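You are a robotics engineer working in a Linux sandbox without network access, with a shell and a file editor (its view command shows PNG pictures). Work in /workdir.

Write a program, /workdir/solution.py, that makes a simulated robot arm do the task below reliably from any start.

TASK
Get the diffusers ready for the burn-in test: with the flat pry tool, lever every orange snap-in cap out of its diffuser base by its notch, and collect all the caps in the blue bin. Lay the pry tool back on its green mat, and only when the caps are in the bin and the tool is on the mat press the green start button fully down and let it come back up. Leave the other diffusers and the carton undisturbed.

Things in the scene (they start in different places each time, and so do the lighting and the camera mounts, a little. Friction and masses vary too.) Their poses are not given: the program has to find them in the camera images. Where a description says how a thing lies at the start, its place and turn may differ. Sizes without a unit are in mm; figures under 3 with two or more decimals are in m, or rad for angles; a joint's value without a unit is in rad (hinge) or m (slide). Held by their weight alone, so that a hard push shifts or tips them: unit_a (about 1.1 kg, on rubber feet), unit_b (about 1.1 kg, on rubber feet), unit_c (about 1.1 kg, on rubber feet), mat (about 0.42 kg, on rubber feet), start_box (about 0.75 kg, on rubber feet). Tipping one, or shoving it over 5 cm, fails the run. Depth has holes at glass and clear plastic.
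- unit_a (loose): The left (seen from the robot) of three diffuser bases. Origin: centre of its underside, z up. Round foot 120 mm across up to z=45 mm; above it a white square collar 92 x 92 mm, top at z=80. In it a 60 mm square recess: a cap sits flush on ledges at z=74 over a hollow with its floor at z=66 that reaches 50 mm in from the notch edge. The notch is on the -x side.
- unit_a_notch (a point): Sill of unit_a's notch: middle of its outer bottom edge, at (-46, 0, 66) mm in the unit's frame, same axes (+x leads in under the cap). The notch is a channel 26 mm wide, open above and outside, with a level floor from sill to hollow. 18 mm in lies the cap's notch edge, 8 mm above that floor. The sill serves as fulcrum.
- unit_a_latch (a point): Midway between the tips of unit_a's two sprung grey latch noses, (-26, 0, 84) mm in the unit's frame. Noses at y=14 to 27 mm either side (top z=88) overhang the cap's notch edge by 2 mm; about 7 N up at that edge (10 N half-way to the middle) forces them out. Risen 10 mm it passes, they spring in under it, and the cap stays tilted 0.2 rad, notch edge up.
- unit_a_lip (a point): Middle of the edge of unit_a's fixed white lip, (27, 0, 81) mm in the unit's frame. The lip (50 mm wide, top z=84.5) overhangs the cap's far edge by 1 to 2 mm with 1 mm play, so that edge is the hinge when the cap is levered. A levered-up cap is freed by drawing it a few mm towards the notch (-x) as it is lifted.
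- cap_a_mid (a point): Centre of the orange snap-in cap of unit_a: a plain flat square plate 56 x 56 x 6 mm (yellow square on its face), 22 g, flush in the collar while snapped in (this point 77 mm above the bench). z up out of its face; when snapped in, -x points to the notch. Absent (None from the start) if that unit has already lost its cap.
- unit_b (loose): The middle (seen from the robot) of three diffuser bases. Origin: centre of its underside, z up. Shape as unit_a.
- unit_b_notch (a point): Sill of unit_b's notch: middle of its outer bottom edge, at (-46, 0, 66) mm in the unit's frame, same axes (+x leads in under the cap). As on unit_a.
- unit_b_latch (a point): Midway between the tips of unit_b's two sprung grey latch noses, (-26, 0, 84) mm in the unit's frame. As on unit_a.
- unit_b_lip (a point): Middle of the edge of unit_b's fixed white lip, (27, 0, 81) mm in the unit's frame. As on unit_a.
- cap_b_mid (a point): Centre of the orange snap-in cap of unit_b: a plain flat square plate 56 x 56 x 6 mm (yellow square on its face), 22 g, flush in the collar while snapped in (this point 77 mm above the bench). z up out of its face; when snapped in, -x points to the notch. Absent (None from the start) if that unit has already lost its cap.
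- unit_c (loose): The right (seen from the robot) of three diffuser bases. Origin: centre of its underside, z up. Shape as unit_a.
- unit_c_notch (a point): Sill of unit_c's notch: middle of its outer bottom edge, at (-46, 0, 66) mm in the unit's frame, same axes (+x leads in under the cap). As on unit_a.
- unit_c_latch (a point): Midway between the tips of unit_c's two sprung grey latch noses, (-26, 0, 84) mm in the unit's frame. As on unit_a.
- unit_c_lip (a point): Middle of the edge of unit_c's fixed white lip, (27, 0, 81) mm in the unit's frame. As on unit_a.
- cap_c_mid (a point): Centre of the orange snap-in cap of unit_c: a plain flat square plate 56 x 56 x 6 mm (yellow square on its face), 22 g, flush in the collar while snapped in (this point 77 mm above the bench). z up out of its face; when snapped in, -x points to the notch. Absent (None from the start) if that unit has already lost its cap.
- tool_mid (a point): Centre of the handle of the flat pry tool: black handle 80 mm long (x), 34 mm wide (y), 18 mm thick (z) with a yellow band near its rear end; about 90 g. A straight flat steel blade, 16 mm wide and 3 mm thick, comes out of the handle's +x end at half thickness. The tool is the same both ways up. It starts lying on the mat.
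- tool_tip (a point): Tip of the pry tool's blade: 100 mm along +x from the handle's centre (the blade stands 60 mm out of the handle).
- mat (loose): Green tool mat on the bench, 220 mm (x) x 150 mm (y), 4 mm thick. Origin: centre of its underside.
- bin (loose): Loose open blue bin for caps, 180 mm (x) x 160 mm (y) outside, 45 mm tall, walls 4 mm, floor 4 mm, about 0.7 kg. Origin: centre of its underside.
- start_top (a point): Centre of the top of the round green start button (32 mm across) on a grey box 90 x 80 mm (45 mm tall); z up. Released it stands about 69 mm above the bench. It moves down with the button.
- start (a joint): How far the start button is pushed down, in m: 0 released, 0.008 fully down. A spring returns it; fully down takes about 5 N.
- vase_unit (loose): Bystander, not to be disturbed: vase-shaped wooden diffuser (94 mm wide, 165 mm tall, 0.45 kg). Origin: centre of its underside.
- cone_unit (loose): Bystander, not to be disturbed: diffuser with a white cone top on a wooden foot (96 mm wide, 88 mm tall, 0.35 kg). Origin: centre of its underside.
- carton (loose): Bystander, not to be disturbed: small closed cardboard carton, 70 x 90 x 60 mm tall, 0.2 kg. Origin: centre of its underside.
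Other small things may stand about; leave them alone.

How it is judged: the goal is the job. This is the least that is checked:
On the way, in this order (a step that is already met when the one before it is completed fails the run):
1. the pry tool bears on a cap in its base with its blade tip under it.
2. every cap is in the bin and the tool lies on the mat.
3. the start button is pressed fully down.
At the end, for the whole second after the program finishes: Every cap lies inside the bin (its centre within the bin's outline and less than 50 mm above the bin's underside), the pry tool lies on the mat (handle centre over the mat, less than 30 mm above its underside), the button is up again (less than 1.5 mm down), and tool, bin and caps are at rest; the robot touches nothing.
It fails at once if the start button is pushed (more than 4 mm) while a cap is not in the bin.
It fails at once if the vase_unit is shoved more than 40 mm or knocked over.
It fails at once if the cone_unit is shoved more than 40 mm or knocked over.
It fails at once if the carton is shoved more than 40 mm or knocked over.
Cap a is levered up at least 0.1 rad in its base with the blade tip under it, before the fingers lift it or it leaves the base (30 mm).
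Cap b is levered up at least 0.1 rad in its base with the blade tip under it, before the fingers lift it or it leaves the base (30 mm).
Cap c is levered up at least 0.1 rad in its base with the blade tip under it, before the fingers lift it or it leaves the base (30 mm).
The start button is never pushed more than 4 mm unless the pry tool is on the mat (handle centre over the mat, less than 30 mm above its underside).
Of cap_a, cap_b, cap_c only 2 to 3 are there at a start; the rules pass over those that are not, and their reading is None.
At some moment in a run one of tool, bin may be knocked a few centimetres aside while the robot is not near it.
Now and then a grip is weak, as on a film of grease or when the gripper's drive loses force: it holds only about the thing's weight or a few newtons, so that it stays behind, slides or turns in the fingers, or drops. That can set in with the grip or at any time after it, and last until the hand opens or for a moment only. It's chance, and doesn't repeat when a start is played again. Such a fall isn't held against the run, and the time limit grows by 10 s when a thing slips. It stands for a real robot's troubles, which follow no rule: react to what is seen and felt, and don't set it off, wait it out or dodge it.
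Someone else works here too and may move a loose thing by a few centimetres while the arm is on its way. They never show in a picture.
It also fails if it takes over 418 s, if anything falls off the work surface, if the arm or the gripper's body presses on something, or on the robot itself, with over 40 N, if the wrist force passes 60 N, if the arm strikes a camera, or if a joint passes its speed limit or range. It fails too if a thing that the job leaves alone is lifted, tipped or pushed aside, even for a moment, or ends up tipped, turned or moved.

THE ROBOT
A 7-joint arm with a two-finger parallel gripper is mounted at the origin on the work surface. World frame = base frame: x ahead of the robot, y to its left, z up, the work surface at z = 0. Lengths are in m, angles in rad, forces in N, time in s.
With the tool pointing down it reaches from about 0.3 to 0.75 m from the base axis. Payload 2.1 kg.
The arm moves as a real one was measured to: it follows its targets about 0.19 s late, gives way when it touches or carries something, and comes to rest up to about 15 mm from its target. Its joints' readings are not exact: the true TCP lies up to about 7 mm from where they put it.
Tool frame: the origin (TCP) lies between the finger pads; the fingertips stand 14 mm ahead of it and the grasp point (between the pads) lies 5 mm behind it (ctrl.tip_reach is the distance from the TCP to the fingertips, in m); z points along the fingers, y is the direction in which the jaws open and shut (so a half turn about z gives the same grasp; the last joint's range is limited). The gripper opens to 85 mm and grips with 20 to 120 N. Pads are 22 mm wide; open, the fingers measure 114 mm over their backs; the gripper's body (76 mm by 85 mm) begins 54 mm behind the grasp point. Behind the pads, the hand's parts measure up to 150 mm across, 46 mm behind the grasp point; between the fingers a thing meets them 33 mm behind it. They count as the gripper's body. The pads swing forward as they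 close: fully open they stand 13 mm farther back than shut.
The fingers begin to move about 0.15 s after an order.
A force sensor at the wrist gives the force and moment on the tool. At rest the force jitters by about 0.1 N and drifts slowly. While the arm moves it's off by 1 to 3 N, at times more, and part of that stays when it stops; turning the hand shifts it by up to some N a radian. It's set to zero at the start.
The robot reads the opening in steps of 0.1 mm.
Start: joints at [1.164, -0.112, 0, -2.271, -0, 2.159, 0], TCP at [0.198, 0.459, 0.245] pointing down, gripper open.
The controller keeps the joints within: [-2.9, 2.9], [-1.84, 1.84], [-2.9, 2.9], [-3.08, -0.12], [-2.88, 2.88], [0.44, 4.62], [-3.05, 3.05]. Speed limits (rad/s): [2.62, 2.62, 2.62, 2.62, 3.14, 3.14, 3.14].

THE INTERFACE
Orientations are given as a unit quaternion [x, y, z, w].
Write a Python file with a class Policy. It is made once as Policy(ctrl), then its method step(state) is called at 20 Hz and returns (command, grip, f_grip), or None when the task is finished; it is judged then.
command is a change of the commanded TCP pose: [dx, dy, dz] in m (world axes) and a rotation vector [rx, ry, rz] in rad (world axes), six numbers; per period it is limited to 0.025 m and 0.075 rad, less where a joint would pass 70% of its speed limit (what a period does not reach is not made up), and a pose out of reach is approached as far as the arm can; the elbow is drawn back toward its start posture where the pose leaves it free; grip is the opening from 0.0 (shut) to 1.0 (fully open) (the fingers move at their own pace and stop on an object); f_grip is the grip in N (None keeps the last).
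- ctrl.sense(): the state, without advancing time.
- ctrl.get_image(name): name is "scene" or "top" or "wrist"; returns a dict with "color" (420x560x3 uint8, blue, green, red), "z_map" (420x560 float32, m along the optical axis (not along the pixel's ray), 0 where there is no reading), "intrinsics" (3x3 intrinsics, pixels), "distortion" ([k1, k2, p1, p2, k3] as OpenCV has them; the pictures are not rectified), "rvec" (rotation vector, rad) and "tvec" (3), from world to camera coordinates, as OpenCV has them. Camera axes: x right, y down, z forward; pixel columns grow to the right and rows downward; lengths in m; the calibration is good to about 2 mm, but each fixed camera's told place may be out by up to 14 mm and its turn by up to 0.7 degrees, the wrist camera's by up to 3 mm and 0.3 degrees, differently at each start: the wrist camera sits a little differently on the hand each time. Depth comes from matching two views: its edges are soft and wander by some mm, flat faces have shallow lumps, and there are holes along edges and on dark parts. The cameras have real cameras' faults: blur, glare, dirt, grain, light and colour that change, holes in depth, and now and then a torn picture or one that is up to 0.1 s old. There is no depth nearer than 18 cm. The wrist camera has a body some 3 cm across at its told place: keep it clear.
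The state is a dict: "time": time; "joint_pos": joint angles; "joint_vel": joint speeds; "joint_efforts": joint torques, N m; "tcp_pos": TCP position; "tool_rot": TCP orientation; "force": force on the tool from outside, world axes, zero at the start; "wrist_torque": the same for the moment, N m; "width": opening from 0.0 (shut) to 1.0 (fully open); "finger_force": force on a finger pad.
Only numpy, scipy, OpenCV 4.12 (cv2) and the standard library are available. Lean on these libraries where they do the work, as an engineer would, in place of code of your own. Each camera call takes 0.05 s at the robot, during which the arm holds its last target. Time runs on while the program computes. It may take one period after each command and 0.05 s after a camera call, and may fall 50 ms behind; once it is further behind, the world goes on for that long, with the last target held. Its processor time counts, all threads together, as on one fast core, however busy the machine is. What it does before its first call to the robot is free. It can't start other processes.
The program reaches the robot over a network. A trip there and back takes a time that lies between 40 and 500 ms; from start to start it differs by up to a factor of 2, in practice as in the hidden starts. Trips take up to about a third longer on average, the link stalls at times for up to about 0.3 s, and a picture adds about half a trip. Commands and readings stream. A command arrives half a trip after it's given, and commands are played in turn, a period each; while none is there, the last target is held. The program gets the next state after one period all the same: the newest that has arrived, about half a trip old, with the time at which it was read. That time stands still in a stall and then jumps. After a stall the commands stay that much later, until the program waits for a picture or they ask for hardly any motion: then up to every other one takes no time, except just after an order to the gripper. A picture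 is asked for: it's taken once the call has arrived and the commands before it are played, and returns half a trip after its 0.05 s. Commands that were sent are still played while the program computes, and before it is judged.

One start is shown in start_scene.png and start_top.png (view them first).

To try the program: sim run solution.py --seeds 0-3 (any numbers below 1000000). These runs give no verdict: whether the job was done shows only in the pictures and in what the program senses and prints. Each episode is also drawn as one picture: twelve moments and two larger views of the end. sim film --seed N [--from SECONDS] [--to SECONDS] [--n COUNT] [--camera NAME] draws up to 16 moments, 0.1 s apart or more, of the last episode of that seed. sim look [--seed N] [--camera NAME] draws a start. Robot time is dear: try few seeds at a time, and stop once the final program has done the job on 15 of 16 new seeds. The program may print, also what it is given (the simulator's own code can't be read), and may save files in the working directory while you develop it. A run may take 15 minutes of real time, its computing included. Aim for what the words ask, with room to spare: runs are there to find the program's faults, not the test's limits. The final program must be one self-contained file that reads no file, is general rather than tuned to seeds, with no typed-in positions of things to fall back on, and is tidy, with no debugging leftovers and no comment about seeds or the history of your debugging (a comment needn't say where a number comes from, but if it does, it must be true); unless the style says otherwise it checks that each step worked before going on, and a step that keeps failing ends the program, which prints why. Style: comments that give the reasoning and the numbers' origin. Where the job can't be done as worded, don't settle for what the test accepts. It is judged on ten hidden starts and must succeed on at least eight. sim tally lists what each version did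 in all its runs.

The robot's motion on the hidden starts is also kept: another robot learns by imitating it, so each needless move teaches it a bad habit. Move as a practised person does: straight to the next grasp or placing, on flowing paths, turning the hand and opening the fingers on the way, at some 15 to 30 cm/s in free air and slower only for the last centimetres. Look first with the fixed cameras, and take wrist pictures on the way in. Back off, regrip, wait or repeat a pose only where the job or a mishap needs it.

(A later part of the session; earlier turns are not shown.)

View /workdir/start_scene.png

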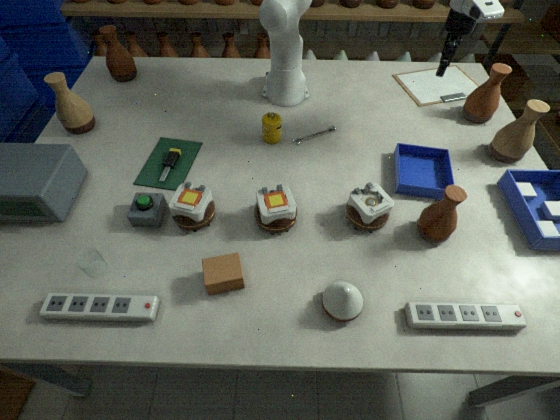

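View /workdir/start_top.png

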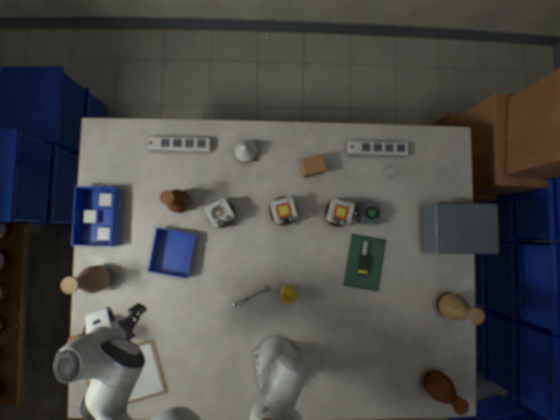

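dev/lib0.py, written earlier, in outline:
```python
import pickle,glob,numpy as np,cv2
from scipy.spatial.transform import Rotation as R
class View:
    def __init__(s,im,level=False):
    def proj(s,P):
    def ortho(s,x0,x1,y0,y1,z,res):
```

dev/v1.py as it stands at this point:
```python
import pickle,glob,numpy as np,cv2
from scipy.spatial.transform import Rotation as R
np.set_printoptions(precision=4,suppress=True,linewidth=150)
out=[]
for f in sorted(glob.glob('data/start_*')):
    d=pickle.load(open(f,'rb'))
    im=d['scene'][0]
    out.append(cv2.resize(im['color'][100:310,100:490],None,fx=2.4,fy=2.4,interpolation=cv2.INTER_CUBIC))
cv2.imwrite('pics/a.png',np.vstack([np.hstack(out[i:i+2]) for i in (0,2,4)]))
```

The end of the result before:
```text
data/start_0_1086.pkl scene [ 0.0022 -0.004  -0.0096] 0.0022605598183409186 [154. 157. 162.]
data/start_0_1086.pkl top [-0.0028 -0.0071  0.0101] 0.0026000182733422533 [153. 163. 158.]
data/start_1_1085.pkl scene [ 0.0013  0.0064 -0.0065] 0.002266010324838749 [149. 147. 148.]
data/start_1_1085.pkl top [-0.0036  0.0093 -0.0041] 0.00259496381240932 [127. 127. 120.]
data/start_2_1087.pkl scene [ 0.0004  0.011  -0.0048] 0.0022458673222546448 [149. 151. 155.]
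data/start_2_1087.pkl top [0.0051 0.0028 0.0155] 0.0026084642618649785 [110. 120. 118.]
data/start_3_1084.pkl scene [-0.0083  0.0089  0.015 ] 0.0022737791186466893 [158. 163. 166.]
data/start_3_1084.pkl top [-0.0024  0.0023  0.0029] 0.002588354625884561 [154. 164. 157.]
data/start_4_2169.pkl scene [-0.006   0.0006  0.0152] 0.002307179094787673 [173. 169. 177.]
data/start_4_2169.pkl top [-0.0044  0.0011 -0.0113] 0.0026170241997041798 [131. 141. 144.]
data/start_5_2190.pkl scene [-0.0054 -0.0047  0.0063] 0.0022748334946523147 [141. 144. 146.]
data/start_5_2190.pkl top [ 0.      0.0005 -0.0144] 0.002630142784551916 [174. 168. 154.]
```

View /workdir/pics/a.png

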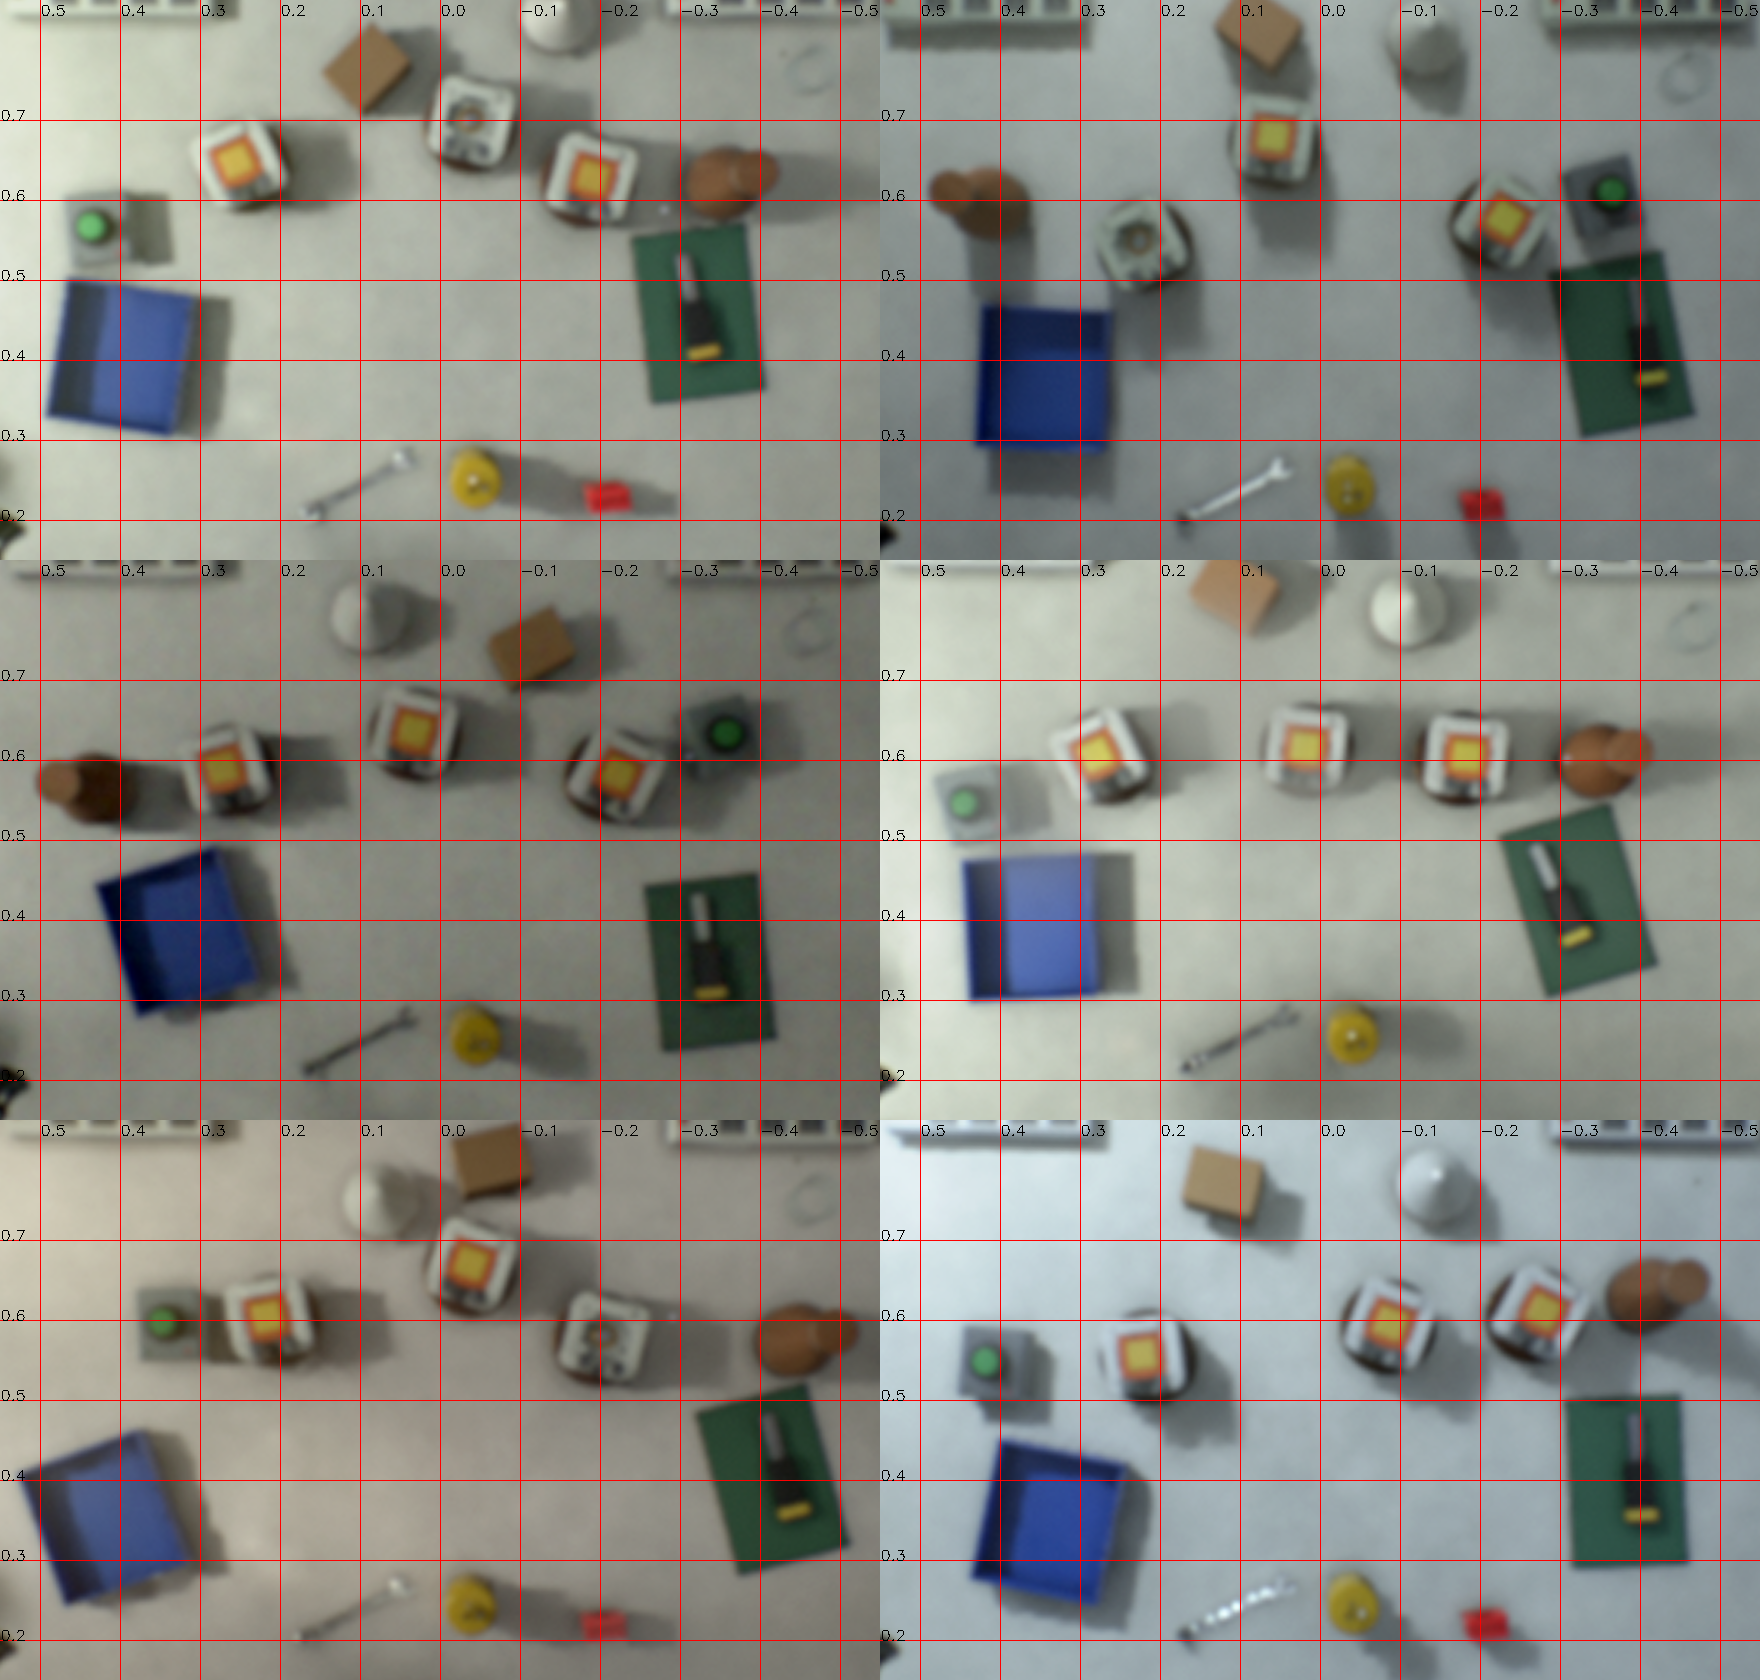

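```bash
cd /workdir; cat > dev/ex1.py <<'E'
import pickle, numpy as np
from scipy.spatial.transform import Rotation as R
def hand(yaw,lean=0): return R.from_euler('z',yaw)*R.from_euler('y',-lean)*R.from_euler('x',np.pi)
class Policy:
    def __init__(s, ctrl):
        s.c=ctrl; s.g=s.run(); s.log=[]; s.pics=[]; s.grip=1.;s.f=60
    def step(s, st):
        s.st=st
        if not s.log: s.p=st['tcp_pos'].copy(); s.r=R.from_quat(st['tool_rot'])
        try: p,r=next(s.g)
        except StopIteration:
            pickle.dump((s.log,s.pics),open('/workdir/data/ex1.pkl','wb')); return None
        cmd=np.r_[p-s.p,(r*s.r.inv()).as_rotvec()]; s.p,s.r=p,r
        s.log.append((st,p,r.as_quat(),s.grip))
        return cmd,s.grip,s.f
    def move(s,p,r,T):
        p0,r0=s.p,s.r; w=(r*r0.inv()).as_rotvec(); n=int(T*20)
        for i in range(1,n+1):
            u=i/n; u=u**3*(10-15*u+6*u*u)
            yield p0+u*(np.array(p)-p0),R.from_rotvec(w*u)*r0
    def wait(s,T):
        for i in range(int(T*20)): yield s.p,s.r
    def pic(s,n='wrist'):
        im=s.c.get_image(n); s.pics.append((n,im,s.c.sense(),len(s.log)))
    def run(s):
        yield from s.move([.55,.06,.22],hand(0),3); s.pic(); yield from s.wait(.8); s.pic()
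        yield from s.move([.40,-.40,.14],hand(.1),3); s.pic(); yield from s.wait(.8); s.pic()
        s.grip=.65
        yield from s.move([.40,-.40,.07],hand(.1),1); yield from s.wait(.8); s.pic()
        yield from s.move([.41,-.403,.025],hand(.1),1); yield from s.wait(.8); s.pic()
        s.grip=0; yield from s.wait(1.2); s.pic()
        yield from s.move([.41,-.403,.15],hand(.1),1); yield from s.wait(.8); s.pic()
        yield from s.move([.48,-.2,.18],hand(-.4),1.5); yield from s.wait(.8); s.pic()
        yield from s.move([.48,-.2,.16],hand(-.4,.4),1); yield from s.wait(.8); s.pic()
        yield from s.move([.52,-.08,.14],hand(-.1,.4),1); yield from s.wait(.8); s.pic(); s.pic('scene')
        # small steps to see stiction
        for ax in (0,1,2):
            for d in (.002,.002,.002,.002,-.002,-.002,-.002,-.002):
                yield from s.move(s.p+np.eye(3)[ax]*d,s.r,.1); yield from s.wait(.4)
        yield from s.wait(.5)
E
time sim run dev/ex1.py --seeds 1
cat > dev/plot.py <<'E'
import numpy as np,cv2
COL=[(0,0,255),(0,160,0),(255,0,0),(0,0,0),(0,160,200),(200,0,200),(160,160,0)]
def plot(t,panels,path,W=1700,H=230,marks=()):
    out=[];t=np.asarray(t)
    for name,Y in panels:
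        Y=np.asarray(Y,float).reshape(len(t),-1); im=np.full((H,W,3),255,'u1'); lo,hi=np.nanmin(Y),np.nanmax(Y); hi+=1e-9
        X=lambda x:60+(x-t[0])/(t[-1]-t[0])*(W-70); V=lambda y:H-15-(y-lo)/(hi-lo)*(H-30)
        st=10**np.floor(np.log10((hi-lo)/2)); st*= 5 if (hi-lo)/st>15 else 2 if (hi-lo)/st>8 else 1
        for y in np.arange(np.ceil(lo/st)*st,hi,st): cv2.line(im,(60,int(V(y))),(W,int(V(y))),(220,220,220)); cv2.putText(im,'%.3g'%(round(y,8)),(2,int(V(y))+4),0,.4,(0,0,0))
        ts=1 if t[-1]-t[0]<50 else 5
        for x in np.arange(np.ceil(t[0]/ts)*ts,t[-1],ts): cv2.line(im,(int(X(x)),0),(int(X(x)),H),(220,220,220)); cv2.putText(im,'%d'%x,(int(X(x)),H-3),0,.4,(0,0,0))
        for k in range(Y.shape[1]): cv2.polylines(im,[np.c_[X(t),V(np.nan_to_num(Y[:,k]))].astype('i4')],False,COL[k],1,cv2.LINE_AA)
        cv2.putText(im,name,(70,14),0,.5,(0,0,0)); out.append(im)
    cv2.imwrite(path,np.vstack(out))
E
cat > dev/v3.py <<'E'
from lib0 import *
from plot import plot
log,pics=pickle.load(open('data/ex1.pkl','rb'))
t=np.array([l[0]['time'] for l in log]); P=np.array([l[0]['tcp_pos'] for l in log]); C=np.array([l[1] for l in log])
E=np.array([(R.from_quat(l[0]['tool_rot'])*R.from_quat(l[2]).inv()).as_rotvec() for l in log])
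i=np.arange(len(t))/20
plot(i,[('pos',np.c_[P,C]),('err mm',np.clip(1000*(P-C),-20,20)),('rot err deg',np.clip(np.degrees(E),-3,3)),('F',[l[0]['force'] for l in log]),('M',[l[0]['wrist_torque'] for l in log]),('w, ff/100',[[l[0]['width'],l[0]['finger_force']/100,l[3]] for l in log]),('dt',np.r_[0,np.diff(t)])],'pics/b.png')
ims=[p[1]['color'] for p in pics]
cv2.imwrite('pics/a.png',np.vstack([np.hstack(ims[i:i+3]) for i in (0,3,6,9)]))
for n,im,st,k in pics:
    v=View(im); Rt=R.from_quat(st['tool_rot']).as_matrix()
    print(k,st['time'],log[k-1][0]['time'],log[min(k,len(log)-1)][0]['time'],Rt.T@(v.C-st['tcp_pos']),st['tcp_pos'],st['width']*85,getattr(v,'plane',0),getattr(v,'rms',0))
E
python3 dev/v3.py
```

View /workdir/pics/a.png

View /workdir/pics/b.png

```text
seed 1: ran (40.68 s)
  peaks (forces smoothed over 0.04 s; joint_speed as a share of its limit): {'wrist_N': 18.91, 'joint_speed': 0.38}
seed 1 drawn, picture: /workdir/pics/film_7_1.png
1 run
60 3.3917 2.8 2.85 [-0.0707 -0.0161 -0.1284] [0.547  0.0559 0.2178] 84.9512295081967 [ 0.0055 -0.008   0.0017] 0.001052193188607022
76 4.75 4.1417 4.2083 [-0.0692 -0.0164 -0.1282] [0.5473 0.0575 0.2176] 84.9512295081967 [ 0.0054 -0.0083  0.0018] 0.0010549247428563123
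136 8.2917 7.7083 7.7417 [-0.0699 -0.0173 -0.1287] [ 0.3949 -0.3957  0.1398] 84.9512295081967 [ 0.0045 -0.0106 -0.0008] 0.0018280741054468596
152 9.6583 9.0417 9.1 [-0.0692 -0.0166 -0.1285] [ 0.3979 -0.3941  0.1385] 84.9512295081967 [ 0.004  -0.0114 -0.0008] 0.001876615345013551
188 12.0083 11.4083 11.45 [-0.069  -0.0167 -0.1284] [ 0.399  -0.3955  0.0673] 55.225117096018735 [-0.0035 -0.0159  0.0009] 0.0020471183925111214
224 14.3333 13.7583 13.7833 [-0.0692 -0.0165 -0.1282] [ 0.4054 -0.3966  0.0363] 55.225117096018735 [ 0.0002 -0.0088  0.0003] 0.0005476507241518385
248 16.075 15.475 15.5333 [-0.0691 -0.0165 -0.1282] [ 0.4089 -0.4097  0.0399] 0.0 [-0.0036 -0.0089  0.0023] 0.0012875318843711325
284 18.4333 17.825 17.875 [-0.0691 -0.0165 -0.1282] [ 0.4146 -0.4033  0.1489] 0.0 [ 0.0012 -0.0125 -0.0001] 0.0019352311820536967
330 21.2583 20.6417 20.6917 [-0.0692 -0.0164 -0.1282] [ 0.4877 -0.2004  0.1748] 0.0 [ 0.0043 -0.02   -0.0014] 0.0013509116968960801
366 23.6167 23.025 23.075 [-0.0692 -0.0164 -0.1281] [ 0.4813 -0.2004  0.1538] 0.0 [ 0.0052 -0.0141 -0.0011] 0.0014348753384197486
402 25.9667 25.3833 25.425 [-0.0692 -0.0164 -0.1282] [ 0.5134 -0.0786  0.1383] 0.0 [ 0.0058 -0.0059  0.0002] 0.000765170949283191
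402 26.5333 25.3833 25.425 [ 0.818  -0.1022 -0.3593] [ 0.5134 -0.0786  0.1382] 0.0 [ 0.0015  0.0064 -0.0065] 0.0022598476356553154

real	0m44.639s
user	0m0.015s
sys	0m0.014s
```

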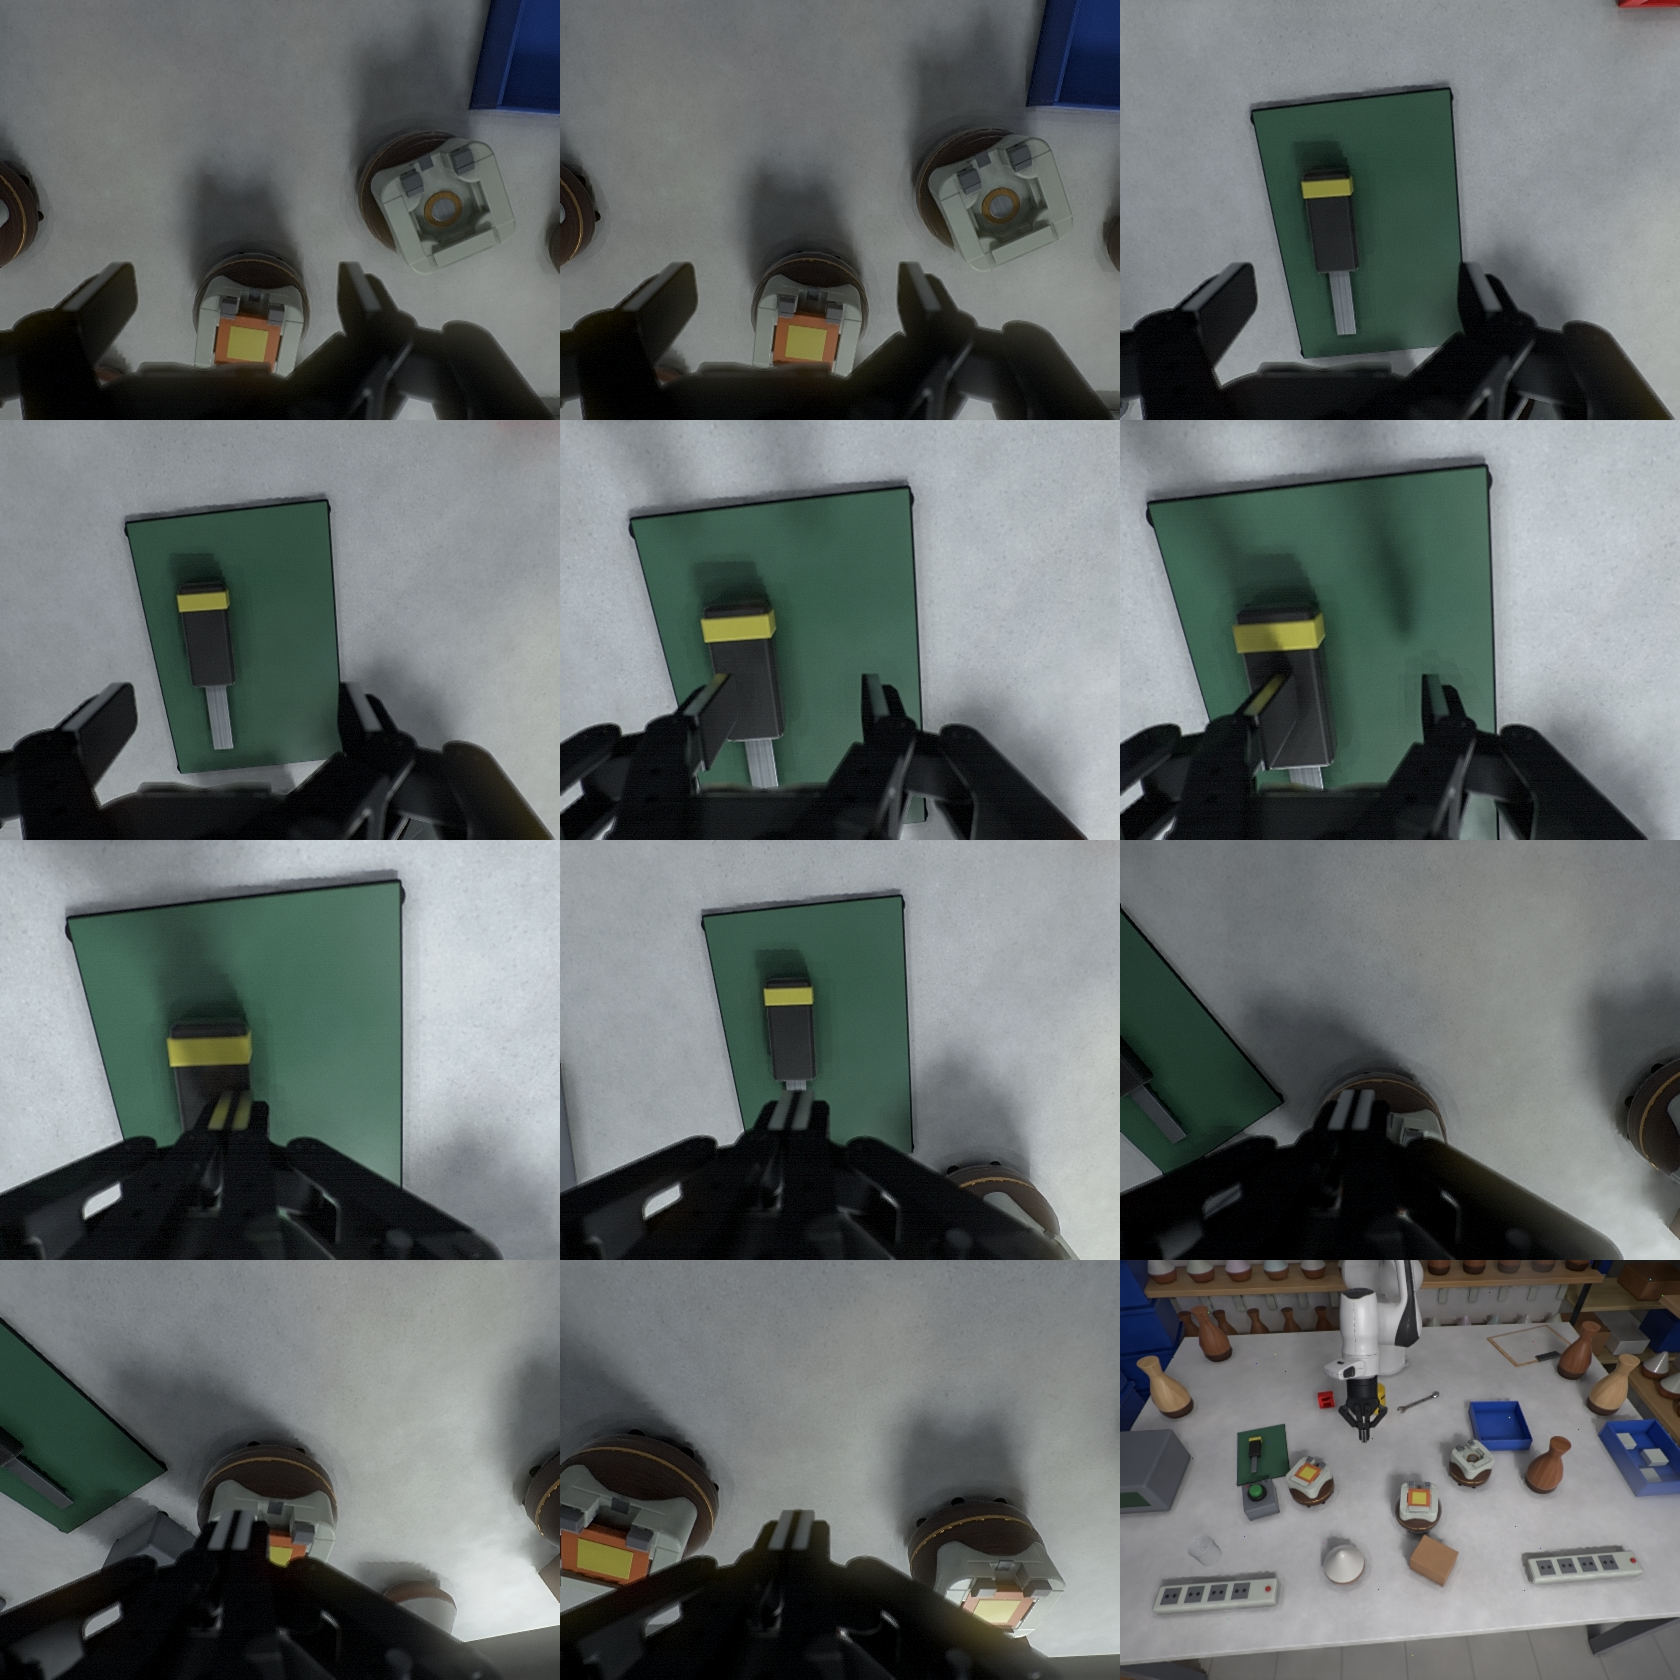

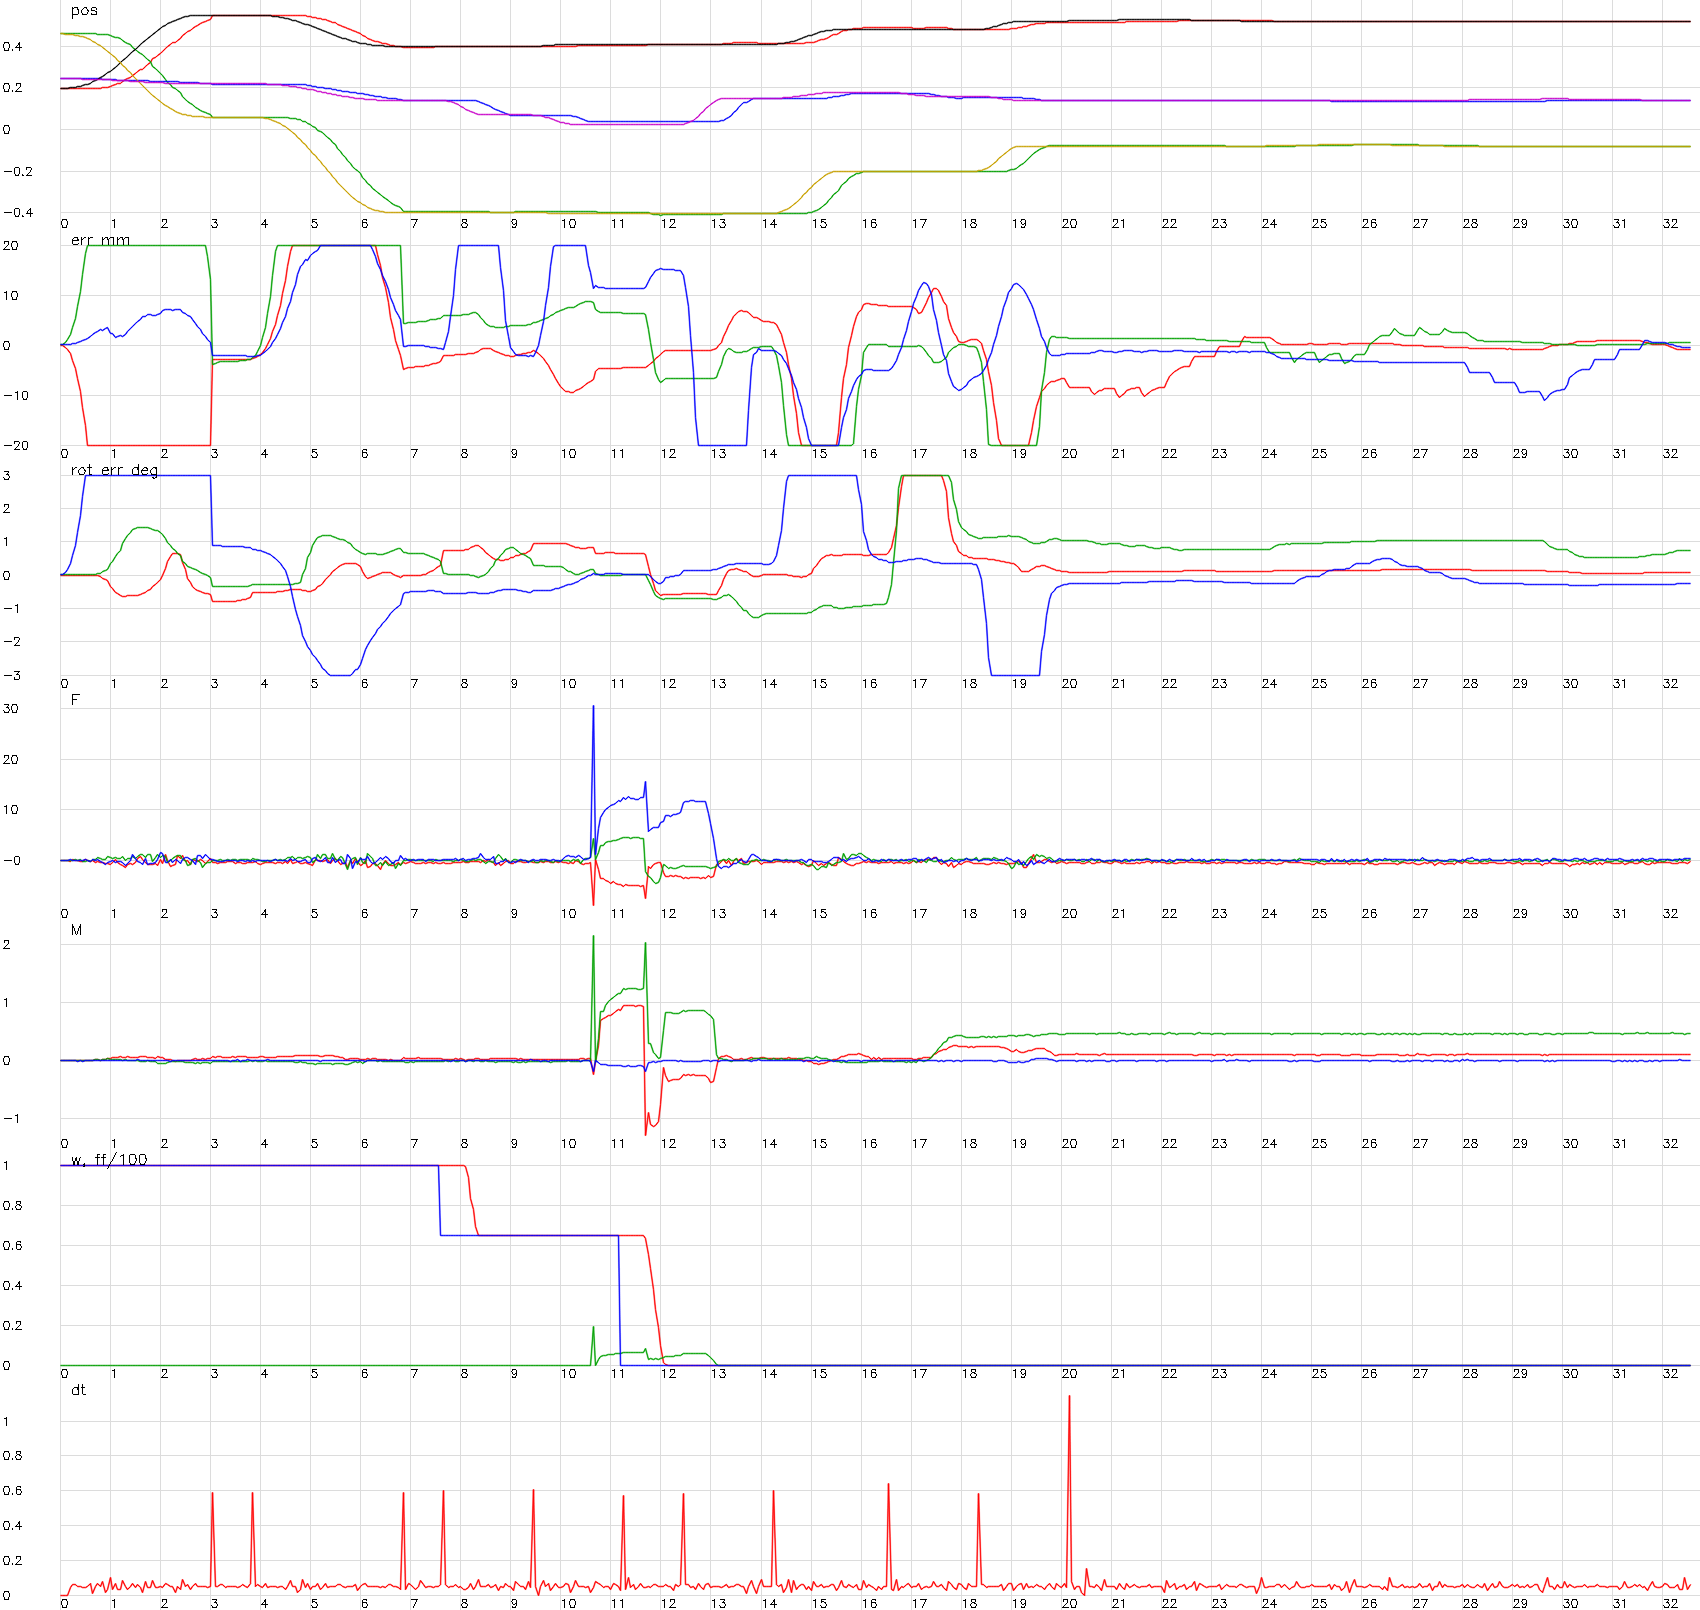

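```bash
cd /workdir; cat > dev/kin.py <<'E'
import numpy as np
from scipy.spatial.transform import Rotation as R
DH=[(0,.333,0),(0,0,-np.pi/2),(0,.316,np.pi/2),(.0825,0,np.pi/2),(-.0825,.384,-np.pi/2),(0,0,np.pi/2),(.088,0,np.pi/2)]
def frames(q):
    T=np.eye(4);o=[]
    for (a,d,al),t in zip(DH,q):
        ca,sa,c,s=np.cos(al),np.sin(al),np.cos(t),np.sin(t)
        T=T@np.array([[c,-s,0,a],[s*ca,c*ca,-sa,-sa*d],[s*sa,c*sa,ca,ca*d],[0,0,0,1]]);o.append(T)
    return o
def fk(q,L):
    F=frames(q);p=F[-1][:3,3]+L*F[-1][:3,2]
    J=np.array([np.r_[np.cross(T[:3,2],p-T[:3,3]),T[:3,2]] for T in F]).T
    return p,F[-1][:3,:3],J
E
cat > dev/v4.py <<'E'
from lib0 import *
from kin import *
from plot import plot
log,pics=pickle.load(open('data/ex1.pkl','rb'))
for l in log[::100]:
    T=frames(l[0]['joint_pos'])[-1]
    print(T[:3,:3].T@(l[0]['tcp_pos']-T[:3,3]),R.from_matrix(T[:3,:3].T@R.from_quat(l[0]['tool_rot']).as_matrix()).as_rotvec(),l[0]['joint_pos'])
L=(frames(log[0][0]['joint_pos'])[-1][:3,:3].T@(log[0][0]['tcp_pos']-frames(log[0][0]['joint_pos'])[-1][:3,3]))[2]
dq=[]
for l in log:
    p,r,J=fk(l[0]['joint_pos'],L)
    dq.append(np.linalg.pinv(J)@np.r_[l[1]-l[0]['tcp_pos'],(R.from_quat(l[2])*R.from_quat(l[0]['tool_rot']).inv()).as_rotvec()])
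dq=np.array(dq);Q=np.array([l[0]['joint_pos'] for l in log]);E=np.array([l[0]['joint_efforts'] for l in log])
a=395;i=np.arange(len(Q))/20
plot(i[a:],[('dq mrad',1000*dq[a:]),('q',1000*(Q[a:]-Q[a])),('tau',E[a:]-E[a]),('qd',[l[0]['joint_vel'] for l in log[a:]])],'pics/b.png',H=350)
E
python3 dev/v4.py
```

View /workdir/pics/b.png

```text
[-0.     -0.      0.2664] [ 0. -0. -0.] [ 1.164  -0.1077  0.     -2.2706  0.      2.159  -0.    ]
[-0.     -0.      0.2664] [ 0. -0.  0.] [ 0.2662  0.0642 -0.2216 -2.1551  0.0079  2.2052  0.0453]
[ 0.     -0.      0.2664] [0. 0. 0.] [-0.6685  0.3605 -0.113  -2.1647  0.0821  2.5067 -0.9346]
[ 0.     -0.      0.2664] [0. 0. 0.] [-0.7434  0.2329 -0.0242 -2.1084  0.0301  2.3524 -0.872 ]
[-0.     -0.      0.2664] [0. 0. 0.] [-0.2525 -0.0042  0.1124 -2.6422  0.1093  3.0186 -0.1404]
[ 0.     -0.      0.2664] [0. 0. 0.] [-0.176   0.0146  0.0394 -2.6217  0.1102  3.0186 -0.1428]
[ 0.     -0.      0.2664] [0. 0. 0.] [-0.1586  0.0099  0.0177 -2.6231  0.1107  3.0186 -0.1429]
```

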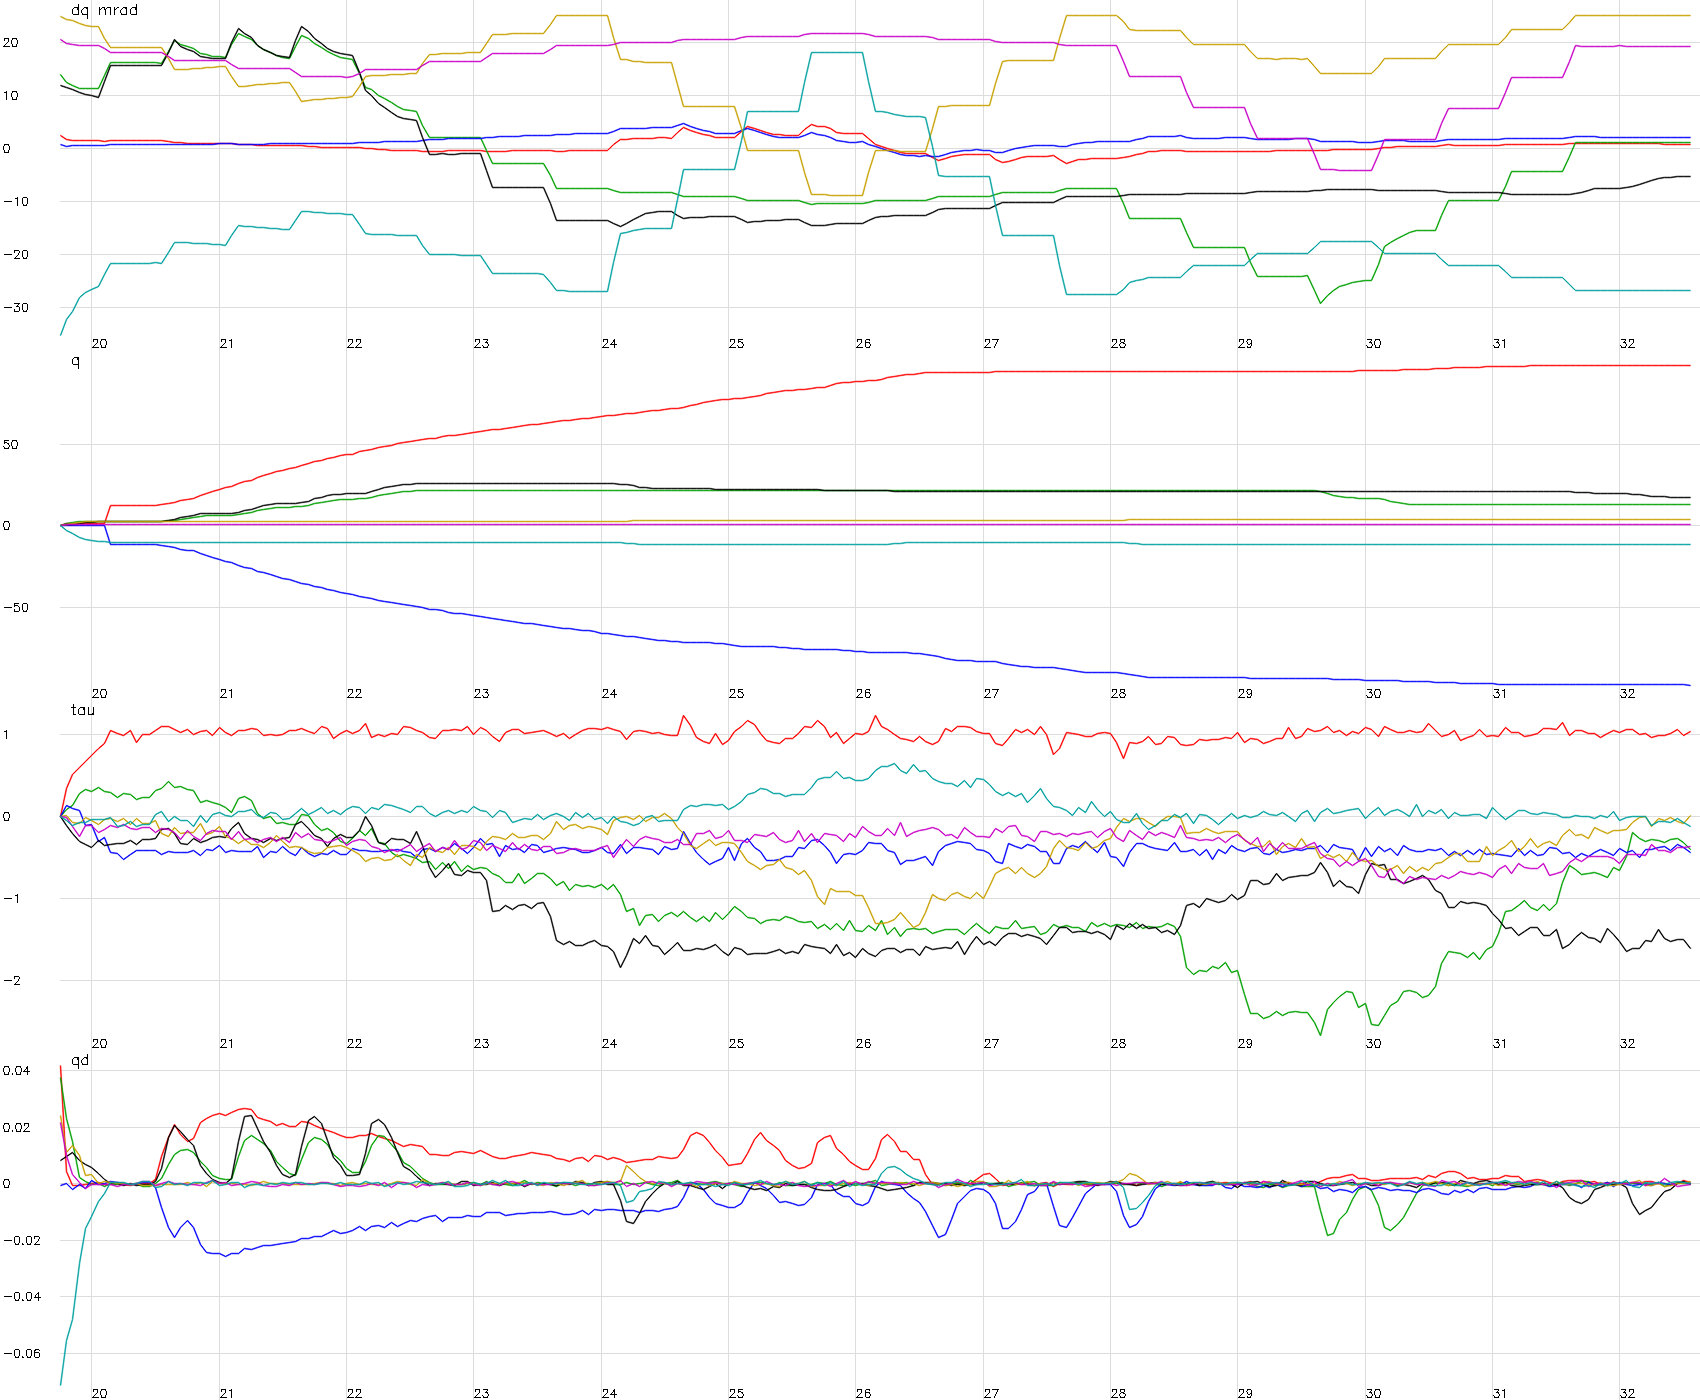

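```bash
cd /workdir; cat > dev/v5.py <<'E'
from lib0 import *
log,pics=pickle.load(open('data/ex1.pkl','rb'))
v=View(pics[7][1]); 
for px in ((229,143),(234,238)): print(v.plane_pt(px,.024-.005), )
for px in ((229,200),(300,200),(400,100),(450,200)): print(v.P[px[1]-3:px[1]+3,px[0]-3:px[0]+3].reshape(-1,3).mean(0))
v=View(pics[1][1]); print(v.plane_pt((247,343),.083))
E
python3 dev/v5.py
```

```text
[ 0.3742 -0.429   0.019 ]
[ 0.4498 -0.4202  0.019 ]
[ 0.4136 -0.4248  0.0335]
[ 0.415  -0.3707  0.0085]
[ 0.3293 -0.3039  0.0039]
[ 0.4033 -0.2453  0.0027]
[0.6828 0.0446 0.083 ]
```

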